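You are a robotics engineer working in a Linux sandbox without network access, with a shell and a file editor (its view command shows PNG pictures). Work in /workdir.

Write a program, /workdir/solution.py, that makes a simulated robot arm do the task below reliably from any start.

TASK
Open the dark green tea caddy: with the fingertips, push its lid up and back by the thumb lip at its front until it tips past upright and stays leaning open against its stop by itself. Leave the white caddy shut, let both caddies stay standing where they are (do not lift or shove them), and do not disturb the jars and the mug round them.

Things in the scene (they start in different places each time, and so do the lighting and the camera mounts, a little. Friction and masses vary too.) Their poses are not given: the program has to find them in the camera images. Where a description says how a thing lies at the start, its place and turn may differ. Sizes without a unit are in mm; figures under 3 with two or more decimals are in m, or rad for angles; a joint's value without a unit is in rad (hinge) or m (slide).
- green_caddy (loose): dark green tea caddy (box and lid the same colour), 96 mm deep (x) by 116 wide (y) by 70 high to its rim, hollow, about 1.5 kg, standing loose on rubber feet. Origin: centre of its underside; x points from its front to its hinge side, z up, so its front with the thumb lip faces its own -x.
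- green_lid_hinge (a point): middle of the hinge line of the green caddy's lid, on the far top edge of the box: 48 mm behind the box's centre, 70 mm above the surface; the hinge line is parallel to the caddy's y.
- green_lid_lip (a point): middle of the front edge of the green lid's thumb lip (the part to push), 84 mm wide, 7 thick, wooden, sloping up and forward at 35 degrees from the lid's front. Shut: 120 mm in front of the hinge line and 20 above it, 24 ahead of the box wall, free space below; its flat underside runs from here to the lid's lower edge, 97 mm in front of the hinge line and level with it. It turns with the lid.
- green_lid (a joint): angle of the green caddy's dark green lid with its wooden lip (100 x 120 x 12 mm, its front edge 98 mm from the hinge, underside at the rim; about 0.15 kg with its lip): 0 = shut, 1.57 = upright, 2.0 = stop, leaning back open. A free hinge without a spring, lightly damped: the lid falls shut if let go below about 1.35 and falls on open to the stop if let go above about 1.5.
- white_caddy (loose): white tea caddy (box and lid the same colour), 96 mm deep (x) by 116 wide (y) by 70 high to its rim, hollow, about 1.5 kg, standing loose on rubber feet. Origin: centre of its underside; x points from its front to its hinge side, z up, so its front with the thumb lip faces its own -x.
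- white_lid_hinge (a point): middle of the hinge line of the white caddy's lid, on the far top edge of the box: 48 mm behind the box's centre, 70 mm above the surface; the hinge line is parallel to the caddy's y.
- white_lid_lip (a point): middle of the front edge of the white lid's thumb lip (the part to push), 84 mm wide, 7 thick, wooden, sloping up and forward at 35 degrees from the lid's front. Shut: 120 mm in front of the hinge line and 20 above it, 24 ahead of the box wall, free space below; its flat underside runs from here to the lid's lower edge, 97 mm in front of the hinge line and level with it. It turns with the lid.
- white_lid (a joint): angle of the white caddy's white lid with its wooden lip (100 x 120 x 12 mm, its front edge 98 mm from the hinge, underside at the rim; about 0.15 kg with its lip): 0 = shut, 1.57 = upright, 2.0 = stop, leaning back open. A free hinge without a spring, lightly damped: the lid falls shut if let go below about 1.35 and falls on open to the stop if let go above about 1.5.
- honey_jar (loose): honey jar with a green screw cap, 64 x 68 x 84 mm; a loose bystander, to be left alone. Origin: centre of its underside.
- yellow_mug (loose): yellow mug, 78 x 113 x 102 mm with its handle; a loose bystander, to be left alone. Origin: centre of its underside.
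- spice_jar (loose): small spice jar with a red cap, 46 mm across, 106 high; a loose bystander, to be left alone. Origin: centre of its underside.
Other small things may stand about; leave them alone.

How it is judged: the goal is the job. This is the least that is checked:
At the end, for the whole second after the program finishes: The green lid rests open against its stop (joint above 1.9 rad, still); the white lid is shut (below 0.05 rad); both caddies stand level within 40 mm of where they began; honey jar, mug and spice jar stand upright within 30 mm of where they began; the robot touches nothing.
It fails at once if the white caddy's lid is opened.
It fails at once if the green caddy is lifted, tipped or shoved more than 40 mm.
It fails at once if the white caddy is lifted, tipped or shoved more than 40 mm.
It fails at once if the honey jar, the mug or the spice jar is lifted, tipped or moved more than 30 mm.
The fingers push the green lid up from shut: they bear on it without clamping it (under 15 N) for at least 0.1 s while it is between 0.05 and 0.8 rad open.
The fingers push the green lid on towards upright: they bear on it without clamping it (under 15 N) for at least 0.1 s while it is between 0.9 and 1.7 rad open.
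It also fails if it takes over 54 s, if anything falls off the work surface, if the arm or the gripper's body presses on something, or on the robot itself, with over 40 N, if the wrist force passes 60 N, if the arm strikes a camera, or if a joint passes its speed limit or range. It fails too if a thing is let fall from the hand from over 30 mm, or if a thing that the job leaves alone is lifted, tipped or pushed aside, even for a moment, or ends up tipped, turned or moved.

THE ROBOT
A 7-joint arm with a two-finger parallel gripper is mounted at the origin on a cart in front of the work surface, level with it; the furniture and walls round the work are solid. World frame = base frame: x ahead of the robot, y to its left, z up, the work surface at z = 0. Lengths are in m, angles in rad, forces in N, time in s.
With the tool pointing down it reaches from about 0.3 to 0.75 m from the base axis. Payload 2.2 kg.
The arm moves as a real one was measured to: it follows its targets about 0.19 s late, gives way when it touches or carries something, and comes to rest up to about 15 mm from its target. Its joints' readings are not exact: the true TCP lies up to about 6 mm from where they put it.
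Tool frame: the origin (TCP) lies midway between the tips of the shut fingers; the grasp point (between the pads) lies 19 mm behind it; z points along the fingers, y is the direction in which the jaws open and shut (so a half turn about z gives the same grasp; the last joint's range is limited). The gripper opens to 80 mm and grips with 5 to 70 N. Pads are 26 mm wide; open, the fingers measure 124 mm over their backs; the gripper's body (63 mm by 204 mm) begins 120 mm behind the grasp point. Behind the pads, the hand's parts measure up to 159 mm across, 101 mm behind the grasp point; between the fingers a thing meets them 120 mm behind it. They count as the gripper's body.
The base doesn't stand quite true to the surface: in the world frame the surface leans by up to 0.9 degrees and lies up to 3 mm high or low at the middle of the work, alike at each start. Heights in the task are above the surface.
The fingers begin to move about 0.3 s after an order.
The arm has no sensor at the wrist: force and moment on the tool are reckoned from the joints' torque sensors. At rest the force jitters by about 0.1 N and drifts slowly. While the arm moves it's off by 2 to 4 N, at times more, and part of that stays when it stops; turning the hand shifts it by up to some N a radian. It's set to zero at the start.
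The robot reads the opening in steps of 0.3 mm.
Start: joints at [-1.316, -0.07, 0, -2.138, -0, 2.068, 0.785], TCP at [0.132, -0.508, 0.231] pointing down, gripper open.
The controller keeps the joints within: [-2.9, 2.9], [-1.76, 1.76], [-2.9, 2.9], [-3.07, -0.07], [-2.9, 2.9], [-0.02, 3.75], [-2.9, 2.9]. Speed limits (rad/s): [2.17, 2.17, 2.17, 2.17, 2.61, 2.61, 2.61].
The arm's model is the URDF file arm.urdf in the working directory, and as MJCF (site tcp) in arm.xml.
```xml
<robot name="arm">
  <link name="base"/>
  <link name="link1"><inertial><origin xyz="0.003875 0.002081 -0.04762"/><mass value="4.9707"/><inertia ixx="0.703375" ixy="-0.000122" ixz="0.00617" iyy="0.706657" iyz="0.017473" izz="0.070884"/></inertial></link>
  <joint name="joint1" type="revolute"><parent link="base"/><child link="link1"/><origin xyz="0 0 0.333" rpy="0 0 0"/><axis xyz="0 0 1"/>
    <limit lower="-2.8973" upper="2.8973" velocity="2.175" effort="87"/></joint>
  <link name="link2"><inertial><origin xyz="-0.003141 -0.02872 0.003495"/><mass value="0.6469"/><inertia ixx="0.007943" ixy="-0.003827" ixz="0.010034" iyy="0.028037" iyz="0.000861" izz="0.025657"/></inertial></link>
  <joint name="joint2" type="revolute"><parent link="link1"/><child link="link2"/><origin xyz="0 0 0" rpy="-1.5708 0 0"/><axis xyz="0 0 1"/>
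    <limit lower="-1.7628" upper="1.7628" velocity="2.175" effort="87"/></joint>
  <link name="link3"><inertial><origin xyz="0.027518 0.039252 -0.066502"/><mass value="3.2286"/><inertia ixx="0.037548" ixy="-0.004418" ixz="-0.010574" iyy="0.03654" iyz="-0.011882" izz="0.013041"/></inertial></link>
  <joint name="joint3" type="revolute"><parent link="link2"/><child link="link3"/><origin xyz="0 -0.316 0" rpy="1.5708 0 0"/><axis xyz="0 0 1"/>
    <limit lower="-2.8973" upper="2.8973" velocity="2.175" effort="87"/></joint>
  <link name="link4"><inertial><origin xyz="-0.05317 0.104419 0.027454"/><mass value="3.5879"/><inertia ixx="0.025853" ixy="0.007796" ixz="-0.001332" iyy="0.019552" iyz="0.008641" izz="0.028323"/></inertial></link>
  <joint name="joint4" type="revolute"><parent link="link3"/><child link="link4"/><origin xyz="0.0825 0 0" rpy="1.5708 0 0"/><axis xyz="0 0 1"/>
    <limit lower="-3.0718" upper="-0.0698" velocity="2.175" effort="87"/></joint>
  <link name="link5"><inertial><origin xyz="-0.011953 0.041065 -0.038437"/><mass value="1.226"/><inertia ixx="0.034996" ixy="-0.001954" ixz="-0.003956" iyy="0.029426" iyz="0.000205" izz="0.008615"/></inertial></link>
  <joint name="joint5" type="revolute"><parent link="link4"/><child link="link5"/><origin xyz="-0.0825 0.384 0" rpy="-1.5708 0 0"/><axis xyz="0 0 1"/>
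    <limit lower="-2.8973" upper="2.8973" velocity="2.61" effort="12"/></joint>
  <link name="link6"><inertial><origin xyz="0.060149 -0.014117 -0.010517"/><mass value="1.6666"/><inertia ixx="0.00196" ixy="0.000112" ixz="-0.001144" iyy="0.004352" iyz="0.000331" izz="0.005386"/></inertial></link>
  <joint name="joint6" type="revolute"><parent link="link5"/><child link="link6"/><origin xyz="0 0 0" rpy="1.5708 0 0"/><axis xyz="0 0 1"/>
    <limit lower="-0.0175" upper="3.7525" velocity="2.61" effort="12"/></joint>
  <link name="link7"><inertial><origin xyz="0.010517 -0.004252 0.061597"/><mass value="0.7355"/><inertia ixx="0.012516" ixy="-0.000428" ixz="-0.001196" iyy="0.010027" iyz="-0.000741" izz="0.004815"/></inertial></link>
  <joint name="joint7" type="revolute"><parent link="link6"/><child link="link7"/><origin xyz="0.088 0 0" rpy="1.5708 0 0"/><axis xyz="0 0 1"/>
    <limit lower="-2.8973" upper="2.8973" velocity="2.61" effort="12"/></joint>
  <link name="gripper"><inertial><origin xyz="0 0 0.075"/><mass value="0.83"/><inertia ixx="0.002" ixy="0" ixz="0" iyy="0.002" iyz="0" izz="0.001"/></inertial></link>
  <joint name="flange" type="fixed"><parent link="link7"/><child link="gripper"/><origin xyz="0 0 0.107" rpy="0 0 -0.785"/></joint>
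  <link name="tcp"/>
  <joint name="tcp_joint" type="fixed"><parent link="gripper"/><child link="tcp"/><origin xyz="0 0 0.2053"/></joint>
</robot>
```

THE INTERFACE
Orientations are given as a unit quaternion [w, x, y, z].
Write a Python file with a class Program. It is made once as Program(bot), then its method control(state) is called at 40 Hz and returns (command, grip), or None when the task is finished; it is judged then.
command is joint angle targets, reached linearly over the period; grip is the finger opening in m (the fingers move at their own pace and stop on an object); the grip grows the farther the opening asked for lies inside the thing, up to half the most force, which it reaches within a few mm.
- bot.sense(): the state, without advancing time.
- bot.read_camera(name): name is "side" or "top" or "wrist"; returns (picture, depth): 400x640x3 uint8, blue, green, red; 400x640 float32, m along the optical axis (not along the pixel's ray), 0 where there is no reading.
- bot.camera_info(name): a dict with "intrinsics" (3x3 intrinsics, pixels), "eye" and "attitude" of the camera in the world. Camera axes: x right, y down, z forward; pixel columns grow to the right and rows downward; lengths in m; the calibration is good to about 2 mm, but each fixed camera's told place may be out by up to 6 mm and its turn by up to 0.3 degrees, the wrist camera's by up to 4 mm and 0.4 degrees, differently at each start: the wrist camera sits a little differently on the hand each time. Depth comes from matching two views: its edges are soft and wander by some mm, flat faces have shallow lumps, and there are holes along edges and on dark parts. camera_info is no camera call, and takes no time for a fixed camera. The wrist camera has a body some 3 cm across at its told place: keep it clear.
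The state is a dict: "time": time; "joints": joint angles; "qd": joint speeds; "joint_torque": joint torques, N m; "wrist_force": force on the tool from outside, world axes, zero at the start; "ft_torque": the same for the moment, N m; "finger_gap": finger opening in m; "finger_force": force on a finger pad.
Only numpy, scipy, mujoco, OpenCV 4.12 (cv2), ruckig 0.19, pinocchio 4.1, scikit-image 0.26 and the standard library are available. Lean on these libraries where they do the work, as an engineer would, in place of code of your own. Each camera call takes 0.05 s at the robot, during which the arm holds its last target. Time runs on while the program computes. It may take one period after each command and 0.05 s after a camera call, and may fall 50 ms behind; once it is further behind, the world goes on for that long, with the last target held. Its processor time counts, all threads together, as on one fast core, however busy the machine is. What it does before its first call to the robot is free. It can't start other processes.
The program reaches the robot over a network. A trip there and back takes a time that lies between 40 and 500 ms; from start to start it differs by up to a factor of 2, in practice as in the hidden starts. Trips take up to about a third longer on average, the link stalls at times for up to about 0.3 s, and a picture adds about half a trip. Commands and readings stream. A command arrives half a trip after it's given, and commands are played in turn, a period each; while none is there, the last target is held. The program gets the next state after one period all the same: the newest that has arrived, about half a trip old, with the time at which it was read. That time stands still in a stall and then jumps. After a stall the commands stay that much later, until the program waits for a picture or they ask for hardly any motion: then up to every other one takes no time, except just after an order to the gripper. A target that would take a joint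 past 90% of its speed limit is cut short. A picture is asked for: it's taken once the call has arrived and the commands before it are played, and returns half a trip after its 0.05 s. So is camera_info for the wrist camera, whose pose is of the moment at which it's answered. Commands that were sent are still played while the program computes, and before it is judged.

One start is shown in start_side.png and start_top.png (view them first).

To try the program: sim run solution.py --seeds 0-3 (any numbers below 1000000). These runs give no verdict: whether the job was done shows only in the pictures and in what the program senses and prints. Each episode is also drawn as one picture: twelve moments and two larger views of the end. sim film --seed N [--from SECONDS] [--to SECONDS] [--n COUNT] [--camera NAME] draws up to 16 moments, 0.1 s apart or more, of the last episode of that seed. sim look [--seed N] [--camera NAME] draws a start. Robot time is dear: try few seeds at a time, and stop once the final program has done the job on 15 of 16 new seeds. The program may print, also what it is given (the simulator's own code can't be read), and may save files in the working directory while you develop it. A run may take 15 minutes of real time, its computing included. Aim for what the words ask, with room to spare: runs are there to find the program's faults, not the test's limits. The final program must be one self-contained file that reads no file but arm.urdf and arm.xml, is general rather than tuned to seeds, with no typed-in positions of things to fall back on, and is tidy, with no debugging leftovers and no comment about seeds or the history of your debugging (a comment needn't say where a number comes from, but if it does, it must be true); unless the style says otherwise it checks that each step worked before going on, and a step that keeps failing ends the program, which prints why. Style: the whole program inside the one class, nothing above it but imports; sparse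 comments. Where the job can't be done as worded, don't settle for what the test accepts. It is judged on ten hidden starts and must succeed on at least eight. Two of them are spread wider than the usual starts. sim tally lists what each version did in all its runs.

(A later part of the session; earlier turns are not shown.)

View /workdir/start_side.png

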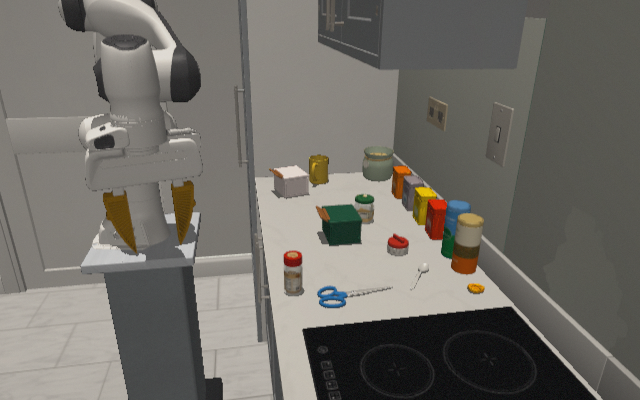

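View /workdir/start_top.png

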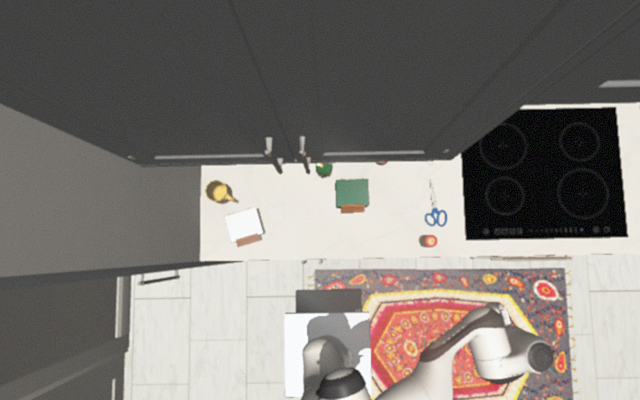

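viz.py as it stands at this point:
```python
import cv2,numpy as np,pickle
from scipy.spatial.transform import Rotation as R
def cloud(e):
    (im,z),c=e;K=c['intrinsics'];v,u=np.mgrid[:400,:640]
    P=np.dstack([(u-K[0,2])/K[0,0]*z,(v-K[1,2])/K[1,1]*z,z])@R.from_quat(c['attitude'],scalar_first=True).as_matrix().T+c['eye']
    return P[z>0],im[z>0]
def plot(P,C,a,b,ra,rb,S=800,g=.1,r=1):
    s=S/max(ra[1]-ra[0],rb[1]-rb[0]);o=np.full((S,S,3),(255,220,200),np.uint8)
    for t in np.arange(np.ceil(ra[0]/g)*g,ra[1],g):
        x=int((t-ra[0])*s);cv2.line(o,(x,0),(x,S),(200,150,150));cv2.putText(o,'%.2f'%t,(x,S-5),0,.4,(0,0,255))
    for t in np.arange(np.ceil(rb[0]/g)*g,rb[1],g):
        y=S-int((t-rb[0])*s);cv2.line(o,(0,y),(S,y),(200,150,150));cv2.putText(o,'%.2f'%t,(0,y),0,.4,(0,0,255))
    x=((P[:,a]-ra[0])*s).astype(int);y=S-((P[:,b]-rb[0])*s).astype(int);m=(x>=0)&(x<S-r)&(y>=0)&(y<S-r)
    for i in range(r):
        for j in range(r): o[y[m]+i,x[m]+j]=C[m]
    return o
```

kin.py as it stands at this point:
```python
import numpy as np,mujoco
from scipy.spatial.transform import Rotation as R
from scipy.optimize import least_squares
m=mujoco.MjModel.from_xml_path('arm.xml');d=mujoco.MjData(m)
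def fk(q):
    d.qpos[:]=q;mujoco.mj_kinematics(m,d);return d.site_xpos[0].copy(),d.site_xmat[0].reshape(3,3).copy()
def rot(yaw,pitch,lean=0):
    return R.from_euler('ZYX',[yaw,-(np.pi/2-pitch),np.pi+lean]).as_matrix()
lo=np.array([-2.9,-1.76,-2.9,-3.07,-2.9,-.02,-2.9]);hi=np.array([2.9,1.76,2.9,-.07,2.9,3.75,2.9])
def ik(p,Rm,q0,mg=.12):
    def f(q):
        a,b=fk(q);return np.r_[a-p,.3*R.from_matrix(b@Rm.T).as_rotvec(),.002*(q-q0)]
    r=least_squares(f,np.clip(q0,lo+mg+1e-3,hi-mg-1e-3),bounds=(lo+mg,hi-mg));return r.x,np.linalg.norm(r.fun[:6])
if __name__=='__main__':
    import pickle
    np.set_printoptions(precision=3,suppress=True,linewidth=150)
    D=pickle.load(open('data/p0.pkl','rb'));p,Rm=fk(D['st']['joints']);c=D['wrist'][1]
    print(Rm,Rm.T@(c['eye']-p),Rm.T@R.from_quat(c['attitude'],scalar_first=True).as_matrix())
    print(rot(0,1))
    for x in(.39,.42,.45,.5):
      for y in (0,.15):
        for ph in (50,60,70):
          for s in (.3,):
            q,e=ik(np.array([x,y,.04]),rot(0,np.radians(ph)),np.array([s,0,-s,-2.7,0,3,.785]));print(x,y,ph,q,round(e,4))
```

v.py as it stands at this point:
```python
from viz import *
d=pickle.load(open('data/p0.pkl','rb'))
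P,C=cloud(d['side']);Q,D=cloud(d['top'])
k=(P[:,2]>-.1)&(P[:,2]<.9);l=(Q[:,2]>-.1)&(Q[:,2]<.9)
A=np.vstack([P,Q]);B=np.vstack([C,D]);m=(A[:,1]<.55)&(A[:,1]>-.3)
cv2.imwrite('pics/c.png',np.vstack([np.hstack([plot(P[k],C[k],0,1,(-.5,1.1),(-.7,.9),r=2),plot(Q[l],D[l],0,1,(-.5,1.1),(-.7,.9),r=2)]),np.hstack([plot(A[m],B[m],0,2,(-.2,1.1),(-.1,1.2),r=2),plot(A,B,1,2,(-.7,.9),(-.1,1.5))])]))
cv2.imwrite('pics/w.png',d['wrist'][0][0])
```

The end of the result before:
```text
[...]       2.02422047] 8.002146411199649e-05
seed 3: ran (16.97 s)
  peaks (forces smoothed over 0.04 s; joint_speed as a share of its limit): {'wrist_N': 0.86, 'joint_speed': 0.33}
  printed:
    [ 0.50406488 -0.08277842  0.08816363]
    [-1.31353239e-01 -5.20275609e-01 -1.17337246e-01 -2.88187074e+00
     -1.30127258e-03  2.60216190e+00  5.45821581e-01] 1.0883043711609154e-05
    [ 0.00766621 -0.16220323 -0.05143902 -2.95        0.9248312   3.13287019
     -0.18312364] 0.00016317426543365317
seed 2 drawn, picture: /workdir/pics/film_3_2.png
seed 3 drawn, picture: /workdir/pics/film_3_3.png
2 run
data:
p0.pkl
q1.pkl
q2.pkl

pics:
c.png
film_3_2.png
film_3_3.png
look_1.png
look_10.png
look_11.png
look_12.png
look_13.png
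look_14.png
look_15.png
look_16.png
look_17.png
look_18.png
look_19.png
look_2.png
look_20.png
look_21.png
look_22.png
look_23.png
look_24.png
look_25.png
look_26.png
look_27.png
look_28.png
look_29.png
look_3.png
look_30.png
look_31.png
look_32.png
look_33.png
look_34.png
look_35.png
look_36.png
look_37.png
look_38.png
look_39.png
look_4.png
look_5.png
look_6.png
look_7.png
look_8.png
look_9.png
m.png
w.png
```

```bash
cd /workdir; cat > v.py <<'E'
from viz import *
from kin import *
np.set_printoptions(precision=4,suppress=True,linewidth=150)
rows=[]
for f in ('q1','q2'):
    D=pickle.load(open(f'data/{f}.pkl','rb'))
    rows.append(np.hstack([D[k+'wrist'][0][0] for k in '123']));rows.append(np.hstack([D[k+'side'][0][0] for k in '123']))
    for k in '0123':
        p,Rm=fk(D[k+'st']['joints']);c=D[k+'wrist'][1]
        print(k,Rm.T@(c['eye']-p),np.degrees(R.from_matrix(Rm.T@R.from_quat(c['attitude'],scalar_first=True).as_matrix()).as_rotvec()),D[k+'st']['finger_gap'])
    for st,c in D['log'][::14]:
        print('%.2f'%st['time'],fk(c)[0],(fk(st['joints'])[0]-fk(c)[0])*1e3,(st['joints']-c).round(3),st['wrist_force'].round(1))
cv2.imwrite('pics/m.png',np.vstack(rows))
E
python v.py
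```

View /workdir/pics/m.png

View /workdir/pics/film_3_3.png

```text
0 [ 0.0791 -0.0102 -0.185 ] [-11.926  -11.9172  89.3821] 0.080367
1 [ 0.0791 -0.0102 -0.185 ] [-11.9276 -11.9179  89.3817] 0.000534
2 [ 0.0791 -0.0102 -0.185 ] [-11.9269 -11.9181  89.3824] 0.000534
3 [ 0.0791 -0.0102 -0.185 ] [-11.9267 -11.9182  89.3822] 0.000534
0.00 [ 0.1319 -0.5062  0.2295] [0. 0. 0.] [0. 0. 0. 0. 0. 0. 0.] [0. 0. 0.]
1.00 [ 0.1798 -0.4916  0.2245] [-46.6912 -12.9003   3.4662] [-0.088  0.004 -0.009  0.018  0.01  -0.028 -0.037] [-1.2 -1.1  0.5]
1.35 [ 0.2953 -0.4324  0.212 ] [-103.297   -51.0765    9.9989] [-0.219  0.015 -0.017  0.055  0.037 -0.083 -0.103] [-1.3 -1.4  0.3]
1.70 [ 0.4231 -0.3073  0.1957] [-104.0744 -107.3991   11.4079] [-0.289  0.03  -0.016  0.082  0.051 -0.106 -0.127] [-1.4 -1.4 -0.4]
2.04 [ 0.5045 -0.1281  0.179 ] [ -61.3693 -154.2223    9.3165] [-0.318  0.046 -0.015  0.101  0.055 -0.117 -0.135] [ 0.5 -3.3 -0.8]
2.39 [0.5137 0.0548 0.1645] [   0.6941 -152.0523    6.2324] [-0.292  0.051 -0.011  0.1    0.052 -0.111 -0.122] [ 2.3 -0.2 -0.2]
2.75 [0.4774 0.1868 0.1542] [  34.0879 -105.5699    2.7038] [-0.214  0.041 -0.006  0.077  0.043 -0.088 -0.093] [0.8 2.8 0.5]
3.09 [0.4513 0.2389 0.15  ] [ 19.8567 -39.4219  -2.4816] [-0.089  0.029  0.001  0.042  0.028 -0.051 -0.046] [-0.5  1.2 -0.1]
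3.45 [0.4512 0.2392 0.15  ] [-3.469  -0.1685 -5.5678] [-0.002  0.017  0.003  0.014  0.018 -0.024 -0.016] [ 0.4  0.7 -0.4]
3.79 [0.4512 0.2392 0.15  ] [-3.4947 -0.2531 -5.3428] [-0.001  0.015  0.003  0.013  0.018 -0.023 -0.016] [ 1.  -0.4  0.7]
4.15 [0.4512 0.2392 0.15  ] [-3.4897 -0.252  -5.3422] [-0.001  0.015  0.003  0.013  0.018 -0.023 -0.016] [ 1.  -0.4  1. ]
5.09 [0.4521 0.2385 0.1485] [-4.3876  0.3882 -3.8375] [-0.002  0.012  0.005  0.014  0.028 -0.029 -0.026] [ 1.6 -0.2  1.5]
5.44 [0.4589 0.2341 0.1353] [-10.121    3.4749   8.5396] [-0.01  -0.022  0.023  0.019  0.098 -0.069 -0.091] [-0.8  1.8  1.3]
5.78 [0.4656 0.2308 0.1129] [-10.8163  -1.799   21.7799] [-0.023 -0.064  0.041  0.012  0.15  -0.101 -0.139] [-0.6  1.7  2.5]
6.14 [0.4653 0.2322 0.0866] [-3.3449 -7.9031 23.8366] [-0.031 -0.066  0.047  0.011  0.159 -0.104 -0.15 ] [0.4 0.5 0.7]
6.48 [0.458  0.2363 0.0631] [  3.2852 -10.1386  21.3148] [-0.028 -0.057  0.044  0.008  0.14  -0.094 -0.132] [-1.7  0.5 -0.3]
6.84 [0.4515 0.2391 0.0505] [ 2.6746 -8.8405 10.4648] [-0.022 -0.032  0.031  0.002  0.078 -0.059 -0.076] [0.2 0.5 0.7]
7.17 [0.4512 0.2392 0.05  ] [-1.8884 -6.6643  0.2248] [-0.016 -0.009  0.02  -0.003  0.024 -0.029 -0.027] [-1.1  1.3  1.1]
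7.53 [0.4512 0.2392 0.05  ] [-1.9539 -6.3637 -0.1177] [-0.016 -0.008  0.019 -0.003  0.021 -0.027 -0.024] [-1.7  1.4  1.1]
7.88 [0.4512 0.2392 0.05  ] [-1.951  -6.3531 -0.1162] [-0.016 -0.008  0.019 -0.003  0.021 -0.027 -0.024] [-1.9  1.4  0.9]
8.66 [0.4514 0.2391 0.0505] [-2.1324 -6.2956 -0.6252] [-0.016 -0.007  0.019 -0.003  0.019 -0.026 -0.023] [-1.8  1.4  1. ]
9.03 [0.4542 0.2381 0.0594] [-4.9734 -5.3786 -9.4535] [-0.027  0.015  0.023 -0.002 -0.013 -0.006  0.006] [-1.8  1.3  0.9]
9.38 [0.4582 0.2366 0.0762] [ -7.1376  -3.1826 -22.8235] [-0.041  0.051  0.026 -0.001 -0.072  0.032  0.061] [-1.5  1.7  0.6]
9.62 [0.4604 0.2356 0.097 ] [ -4.391    1.0781 -32.0524] [-0.056  0.082  0.031  0.002 -0.115  0.076  0.103] [-1.1  1.4  0.5]
10.07 [0.4594 0.2358 0.1179] [  1.4907   0.6715 -30.4769] [-0.056  0.084  0.031  0.004 -0.116  0.079  0.105] [-0.2  1.  -1.3]
10.43 [0.456  0.2371 0.1354] [  6.0261  -0.5263 -26.6263] [-0.052  0.078  0.03   0.005 -0.105  0.073  0.096] [ 0.1  0.2 -0.9]
10.77 [0.4524 0.2386 0.1469] [  7.9508  -0.817  -19.3536] [-0.043  0.062  0.026  0.007 -0.082  0.057  0.076] [ 0.2  0.4 -0.2]
11.12 [0.4512 0.2392 0.15  ] [ 6.2199  0.1837 -9.1988] [-0.027  0.035  0.019  0.007 -0.042  0.031  0.041] [-0.1  1.   0.7]
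11.47 [0.4512 0.2392 0.15  ] [ 4.3157  0.5095 -4.9613] [-0.02   0.021  0.015  0.004 -0.026  0.021  0.025] [-0.9 -0.2  0.6]
11.82 [0.4523 0.2392 0.1502] [ 2.9123  0.1574 -5.5464] [-0.019  0.019  0.015  0.001 -0.023  0.02   0.024] [-0.3  0.1  0.3]
12.17 [0.462  0.2398 0.1525] [-6.6201 -0.8327 -7.7664] [-0.014  0.003  0.018 -0.017 -0.005  0.01   0.016] [-0.1  0.6 -0.3]
12.53 [0.479  0.2404 0.1562] [-20.0761  -3.0143  -9.2111] [-0.006 -0.025  0.019 -0.043  0.026 -0.006  0.002] [-0.3  0.1 -0.7]
12.88 [0.4997 0.2407 0.1605] [-28.4732  -3.815   -5.3077] [ 0.005 -0.054  0.017 -0.059  0.049 -0.027 -0.015] [-1.9  1.   0.2]
13.22 [0.5204 0.2405 0.1646] [-31.2655  -4.1369  -5.0994] [ 0.015 -0.058  0.011 -0.06   0.056 -0.042 -0.032] [-1.6  0.7 -0.1]
13.56 [0.5379 0.2399 0.1677] [-28.481   -4.0194  -4.8704] [ 0.014 -0.053  0.009 -0.055  0.053 -0.04  -0.035] [-1.2  1.3 -0.4]
13.92 [0.5489 0.2393 0.1696] [-21.9181  -3.9955  -4.0272] [ 0.011 -0.041  0.006 -0.042  0.042 -0.034 -0.031] [ 0.3  0.5 -1.1]
14.27 [0.5512 0.2392 0.17  ] [-13.5875  -4.2135  -3.1257] [ 0.007 -0.025  0.003 -0.025  0.027 -0.027 -0.024] [-0.5  1.1 -0.8]
14.62 [0.5512 0.2392 0.17  ] [-11.3796  -4.0362  -3.1124] [ 0.006 -0.019  0.002 -0.02   0.023 -0.025 -0.022] [-0.6  1.5  0.3]
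14.97 [0.5512 0.2392 0.17  ] [-11.3547  -4.0281  -3.0838] [ 0.006 -0.019  0.002 -0.02   0.023 -0.025 -0.022] [-0.5  1.3  0.1]
0 [ 0.0791 -0.0102 -0.185 ] [-11.9276 -11.9186  89.3822] 0.080367
1 [ 0.0791 -0.0102 -0.185 ] [-11.9271 -11.9181  89.3829] 0.000534
2 [ 0.0791 -0.0102 -0.185 ] [-11.9266 -11.9186  89.3803] 0.000534
3 [ 0.0791 -0.0102 -0.185 ] [-11.9271 -11.9183  89.3819] 0.000534
0.00 [ 0.1319 -0.5062  0.2295] [0. 0. 0.] [0. 0. 0. 0. 0. 0. 0.] [0. 0. 0.]
0.94 [ 0.1593 -0.4925  0.2261] [-27.3865 -12.3002   1.8584] [-0.063  0.024  0.006  0.037  0.    -0.029  0.013] [-0.6 -1.3 -1.6]
1.29 [ 0.2248 -0.4496  0.2169] [-61.4567 -40.3423   4.2117] [-0.164  0.081  0.023  0.115  0.    -0.088  0.042] [-0.9 -1.  -2.3]
1.64 [ 0.2995 -0.3762  0.203 ] [-63.0355 -68.3907   7.9813] [-0.225  0.113  0.045  0.162  0.    -0.117  0.064] [-1.2 -0.7 -1.9]
1.99 [ 0.3579 -0.2815  0.1862] [-46.3931 -86.1252  10.7061] [-0.246  0.124  0.054  0.176  0.001 -0.127  0.072] [-0.1 -1.2 -1.9]
2.34 [ 0.388  -0.186   0.1693] [-22.0284 -85.1276  10.5392] [-0.227  0.118  0.053  0.163  0.001 -0.118  0.07 ] [-0.5 -0.8 -1.8]
2.68 [ 0.3951 -0.1135  0.1559] [ -4.4209 -65.7126   7.4842] [-0.176  0.095  0.046  0.126  0.001 -0.094  0.059] [-1.5 -1.3 -2.4]
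3.03 [ 0.3941 -0.0829  0.15  ] [ -0.1453 -26.803    0.4751] [-0.082  0.053  0.033  0.061  0.001 -0.051  0.038] [-0.7 -0.1 -2.3]
3.40 [ 0.3941 -0.0828  0.15  ] [-3.4391  0.2123 -4.1799] [-0.014  0.016  0.02   0.011  0.001 -0.021  0.02 ] [-2.4 -1.5 -2.4]
3.74 [ 0.3941 -0.0828  0.15  ] [-3.679  -0.428  -3.7255] [-0.014  0.013  0.017  0.009  0.001 -0.02   0.014] [-2.3 -1.2 -2.3]
4.09 [ 0.3941 -0.0828  0.15  ] [-3.6779 -0.424  -3.7257] [-0.014  0.013  0.017  0.009  0.001 -0.02   0.014] [-2.5 -1.  -2.2]
4.92 [ 0.3954 -0.0807  0.1486] [-4.9834 -2.4756 -2.2925] [-0.016  0.007  0.016  0.01  -0.014 -0.029  0.025] [-2.8 -1.2 -2.3]
5.26 [ 0.4056 -0.066   0.1362] [-14.003  -16.2603   9.6719] [-0.034 -0.044  0.006  0.015 -0.139 -0.094  0.118] [-1.9 -0.4 -2.6]
5.61 [ 0.4167 -0.0538  0.1149] [-16.3745 -12.4667  22.1354] [-0.043 -0.101 -0.009  0.01  -0.225 -0.144  0.182] [-1.  -1.6 -1.9]
5.97 [ 0.4174 -0.0571  0.0882] [-6.0081  2.6551 26.6825] [-0.042 -0.109 -0.022  0.01  -0.244 -0.154  0.192] [-1.1 -0.6 -0.7]
6.32 [ 0.4058 -0.0716  0.0634] [ 6.3412 13.5306 24.372 ] [-0.038 -0.093 -0.021  0.007 -0.21  -0.135  0.164] [-0.8  0.4 -1.6]
6.67 [ 0.3947 -0.0824  0.0505] [ 6.4167 10.3336 12.5149] [-0.025 -0.054 -0.016  0.001 -0.12  -0.082  0.091] [-1.3 -0.8 -0.1]
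7.02 [ 0.3942 -0.0828  0.05  ] [-2.2819  1.5799  0.2994] [-0.012 -0.013 -0.01  -0.004 -0.034 -0.031  0.022] [-2.  -1.3 -0.9]
7.32 [ 0.3942 -0.0828  0.05  ] [-2.6946  0.9425 -0.3532] [-0.011 -0.011 -0.009 -0.004 -0.029 -0.027  0.018] [-1.5 -1.7 -1.3]
7.70 [ 0.3942 -0.0828  0.05  ] [-2.6935  0.9127 -0.3472] [-0.011 -0.011 -0.009 -0.004 -0.029 -0.027  0.018] [-1.5 -1.9 -1.2]
8.53 [ 0.3945 -0.0824  0.0506] [-3.0329  0.5452 -0.9099] [-0.009 -0.009 -0.011 -0.004 -0.028 -0.025  0.016] [-1.4 -1.9 -1.3]
8.86 [ 0.3999 -0.0768  0.0605] [ -8.3015  -4.4616 -10.8194] [ 0.035  0.028 -0.045 -0.004 -0.002  0.014 -0.008] [-1.5 -1.5 -1.9]
9.22 [ 0.4078 -0.0689  0.08  ] [-11.7153  -8.3477 -25.0445] [ 0.102  0.085 -0.081 -0.004  0.048  0.088 -0.051] [-2.6 -0.9 -1.7]
9.57 [ 0.4124 -0.0645  0.1036] [ -7.1649  -5.764  -29.813 ] [ 0.129  0.109 -0.1   -0.002  0.078  0.12  -0.076] [-0.5 -0.9 -2.9]
9.93 [ 0.4108 -0.0662  0.1249] [  0.6646   0.9848 -26.3764] [ 0.13   0.11  -0.102 -0.002  0.079  0.121 -0.079] [-1.2 -1.2 -1.3]
10.28 [ 0.404 -0.073  0.14 ] [  7.0517   6.554  -19.5638] [ 0.116  0.099 -0.092 -0.002  0.071  0.11  -0.074] [-1.2 -1.5 -2.8]
10.62 [ 0.3966 -0.0804  0.1481] [  8.8345   7.7002 -11.9702] [ 0.084  0.074 -0.068 -0.002  0.054  0.083 -0.058] [-0.8 -1.  -2.5]
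10.96 [ 0.3941 -0.0828  0.15  ] [ 5.2     3.5545 -5.4014] [ 0.038  0.037 -0.032 -0.002  0.029  0.043 -0.035] [-1.6  0.4 -2.4]
11.31 [ 0.3941 -0.0828  0.15  ] [ 3.1224  1.0069 -2.5441] [ 0.018  0.019 -0.015 -0.002  0.019  0.026 -0.025] [-1.2 -0.7 -2.9]
11.68 [ 0.3952 -0.0828  0.1503] [ 1.8856  0.9939 -2.9824] [ 0.017  0.016 -0.015 -0.004  0.018  0.024 -0.024] [-1.7 -0.5 -3.1]
12.03 [ 0.4051 -0.0825  0.1529] [-7.9753  0.7853 -5.6218] [ 0.013 -0.01  -0.015 -0.022  0.01   0.002 -0.019] [-1.7 -0.4 -3.1]
12.38 [ 0.4222 -0.0821  0.1572] [-22.5315   0.7847  -7.5019] [ 0.006 -0.054 -0.013 -0.048 -0.004 -0.036 -0.011] [-2.3 -1.2 -1.8]
12.72 [ 0.4429 -0.0819  0.1617] [-29.512   -0.2261  -5.1162] [-0.004 -0.084 -0.011 -0.059 -0.021 -0.064 -0.001] [-2.6 -1.7 -2.2]
13.08 [ 0.4636 -0.082   0.1656] [-30.1225  -3.003   -4.8858] [-0.013 -0.082 -0.008 -0.057 -0.037 -0.065  0.009] [-2.8  0.1 -2.7]
13.43 [ 0.4809 -0.0823  0.1683] [-27.4577  -2.8562  -4.1394] [-0.014 -0.074 -0.005 -0.052 -0.039 -0.061  0.018] [-2.4 -1.  -1.3]
13.78 [ 0.4918 -0.0827  0.1698] [-21.2779  -2.1708  -3.3869] [-0.011 -0.056 -0.005 -0.04  -0.036 -0.048  0.024] [-3.4 -1.  -0.5]
14.12 [ 0.4941 -0.0828  0.17  ] [-12.9219  -2.0559  -3.0382] [-0.008 -0.03  -0.005 -0.023 -0.03  -0.029  0.023] [-2.3  0.3 -2.4]
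14.47 [ 0.4941 -0.0828  0.17  ] [-10.6001  -2.0382  -3.3511] [-0.007 -0.021 -0.005 -0.017 -0.029 -0.025  0.022] [-1.9 -0.7 -2.3]
14.82 [ 0.4941 -0.0828  0.17  ] [-10.573   -2.0237  -3.328 ] [-0.007 -0.021 -0.005 -0.017 -0.029 -0.025  0.022] [-2.2 -0.3 -2.4]
```

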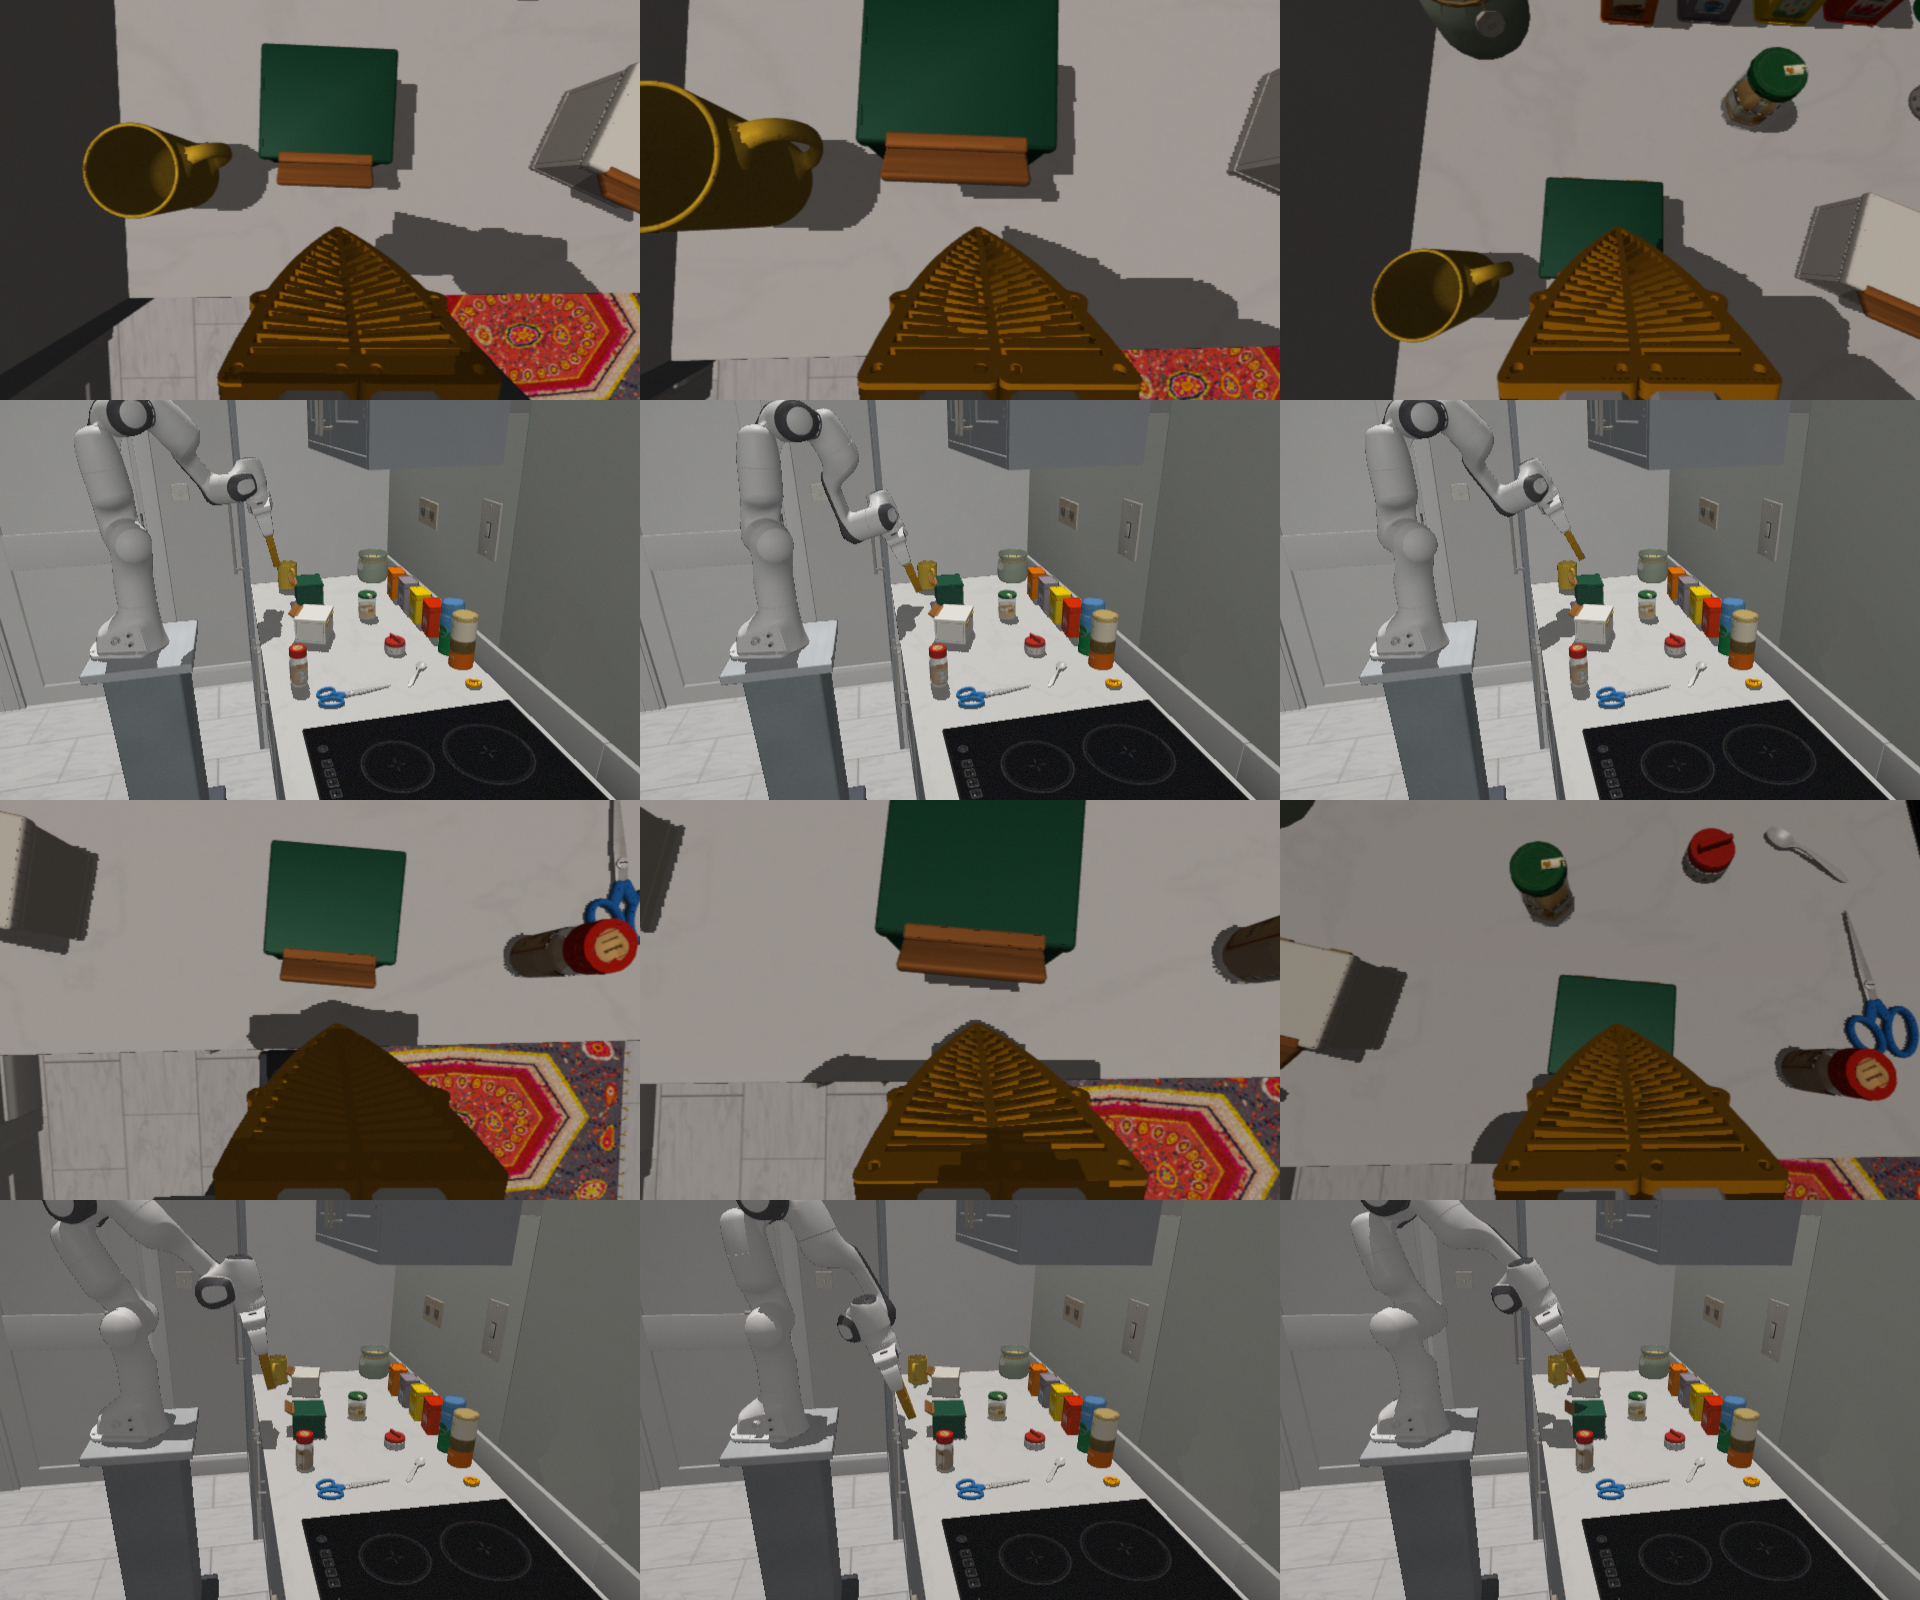

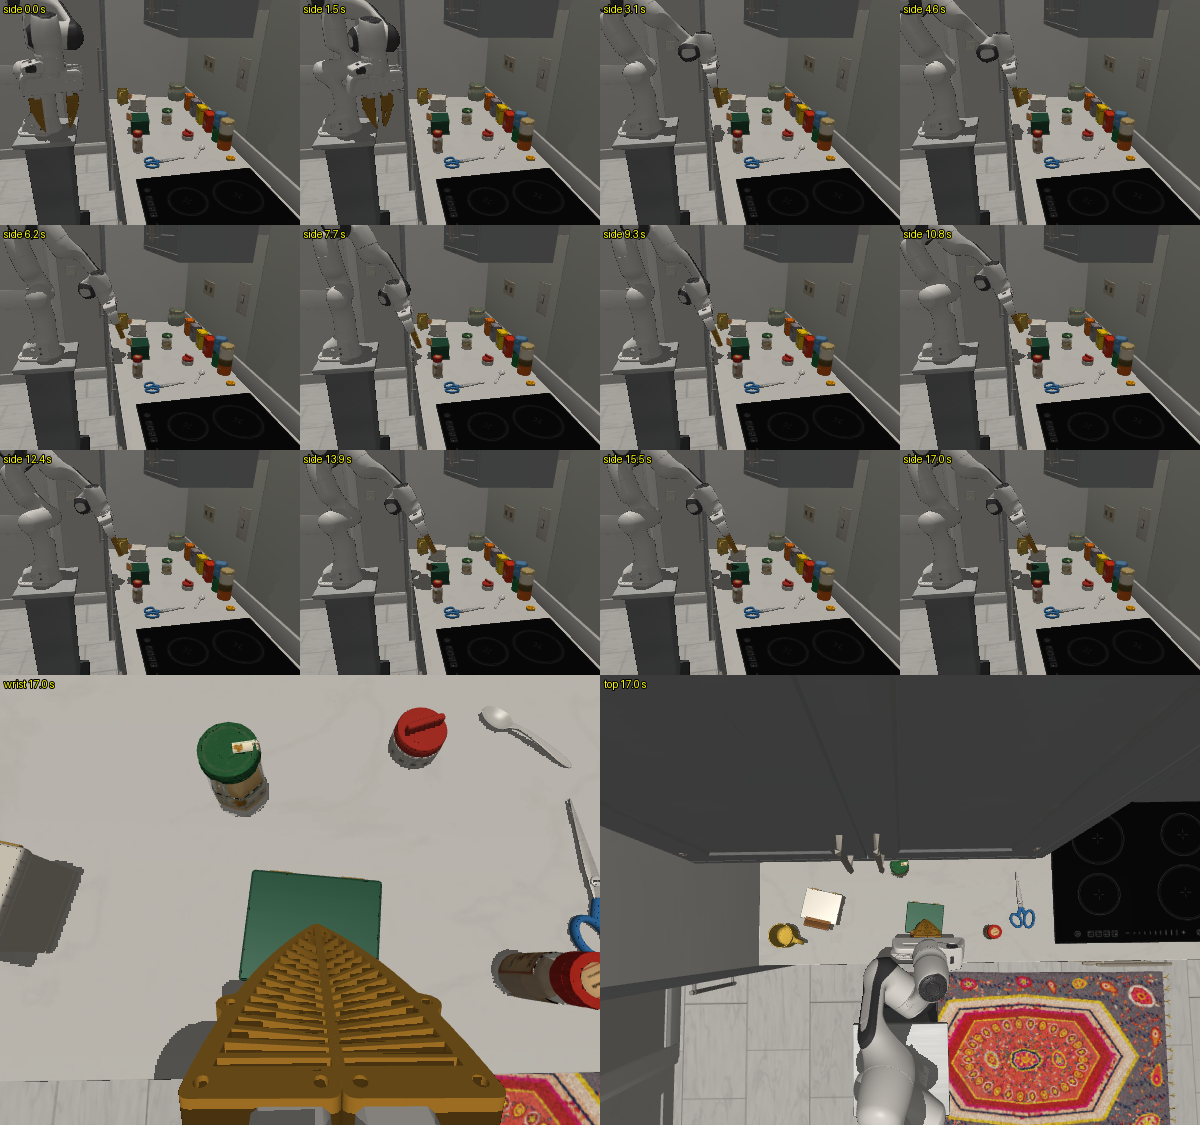

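```bash
cd /workdir; cat > v.py <<'E'
from viz import *
from kin import *
np.set_printoptions(precision=4,suppress=True,linewidth=150)
rows=[]
for f in ('q1','q2'):
    D=pickle.load(open(f'data/{f}.pkl','rb'))
    P,C=cloud(D['1wrist']);p,Rm=fk(D['1st']['joints']);T=(P-p)@Rm
    C2=np.clip(C*2.0,0,255).astype(np.uint8)
    k=(T[:,2]<.02)&(abs(T[:,1])<.06)
    m=abs(P[:,1]-p[1])<.02
    (im,z),c=D['1wrist']
    zz=cv2.applyColorMap(np.clip((z-.1)/.3*255,0,255).astype(np.uint8),cv2.COLORMAP_JET);zz[z==0]=0
    rows.append(np.hstack([plot(T[k],C2[k],2,0,(-.14,.02),(-.08,.08),500,.02),plot(T[k],C2[k],2,1,(-.14,.02),(-.08,.08),500,.02),plot(P[m],C2[m],0,2,(p[0]-.04,p[0]+.2),(-.02,.22),500,.02),cv2.resize(zz[:,120:520],(500,500))]))
    print(c['intrinsics'])
    for k in '123':
      (im,z),c=D[k+'wrist']
      h=cv2.cvtColor(im,cv2.COLOR_BGR2HSV);print(h[240,338],h[300,338],h[100,330],h[170,330],h[175,330],h[200,250])
      fm=(h[...,1]>130)&(h[...,0]>12)&(h[...,0]<26);fm[:205]=0;fm[:,:310]=0;fm[:,370:]=0
      v,u=np.nonzero(fm);v0=v.min();print(v0,u[v<v0+4].mean())
    t=np.array([0.013,0,0]);pc=R.from_quat(c['attitude'],scalar_first=True).as_matrix().T@(fk(D['3st']['joints'])[0]+fk(D['3st']['joints'])[1]@t-c['eye']);print(c['intrinsics']@pc/pc[2],pc)
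    cv2.imwrite(f'pics/{f}.png',cv2.resize(D['2side'][0][0][100:260,200:360],None,fx=5,fy=5,interpolation=cv2.INTER_CUBIC))
cv2.imwrite('pics/m.png',np.vstack(rows))
E
python v.py
```

View /workdir/pics/m.png

View /workdir/pics/q2.png

```text
[[288.6327   0.     321.9758]
 [  0.     288.6327 201.322 ]
 [  0.       0.       1.    ]]
[ 18 241  54] [ 18 237  58] [ 74 147  59] [ 13 195 102] [ 13 194 105] [12 18 72]
227 337.6923076923077
[ 17 243  62] [ 18 243 108] [ 74 150  56] [ 13 197 105] [ 13 194 105] [ 13  19 160]
227 337.625
[ 17 232  67] [ 18 247 127] [ 15  20 150] [ 12  17 150] [ 14  19 148] [ 12  22 151]
227 337.7142857142857
[336.9078 223.8613   1.    ] [0.0101 0.0153 0.1958]
[[288.6327   0.     321.9758]
 [  0.     288.6327 201.322 ]
 [  0.       0.       1.    ]]
[ 18 243  43] [ 18 232  45] [ 73 139  64] [ 13 183  82] [ 13 189  89] [ 15  20 156]
223 337.02777777777777
[ 18 231  64] [ 18 243  65] [ 72 154  53] [ 13 190 117] [ 12 186  67] [ 16  18 152]
223 337.3333333333333
[ 17 239  62] [ 18 232  66] [ 15  20 130] [ 12  19 132] [ 15  19 132] [ 15  19 132]
224 336.92452830188677
[336.8907 223.8645   1.    ] [0.0101 0.0153 0.1959]
```

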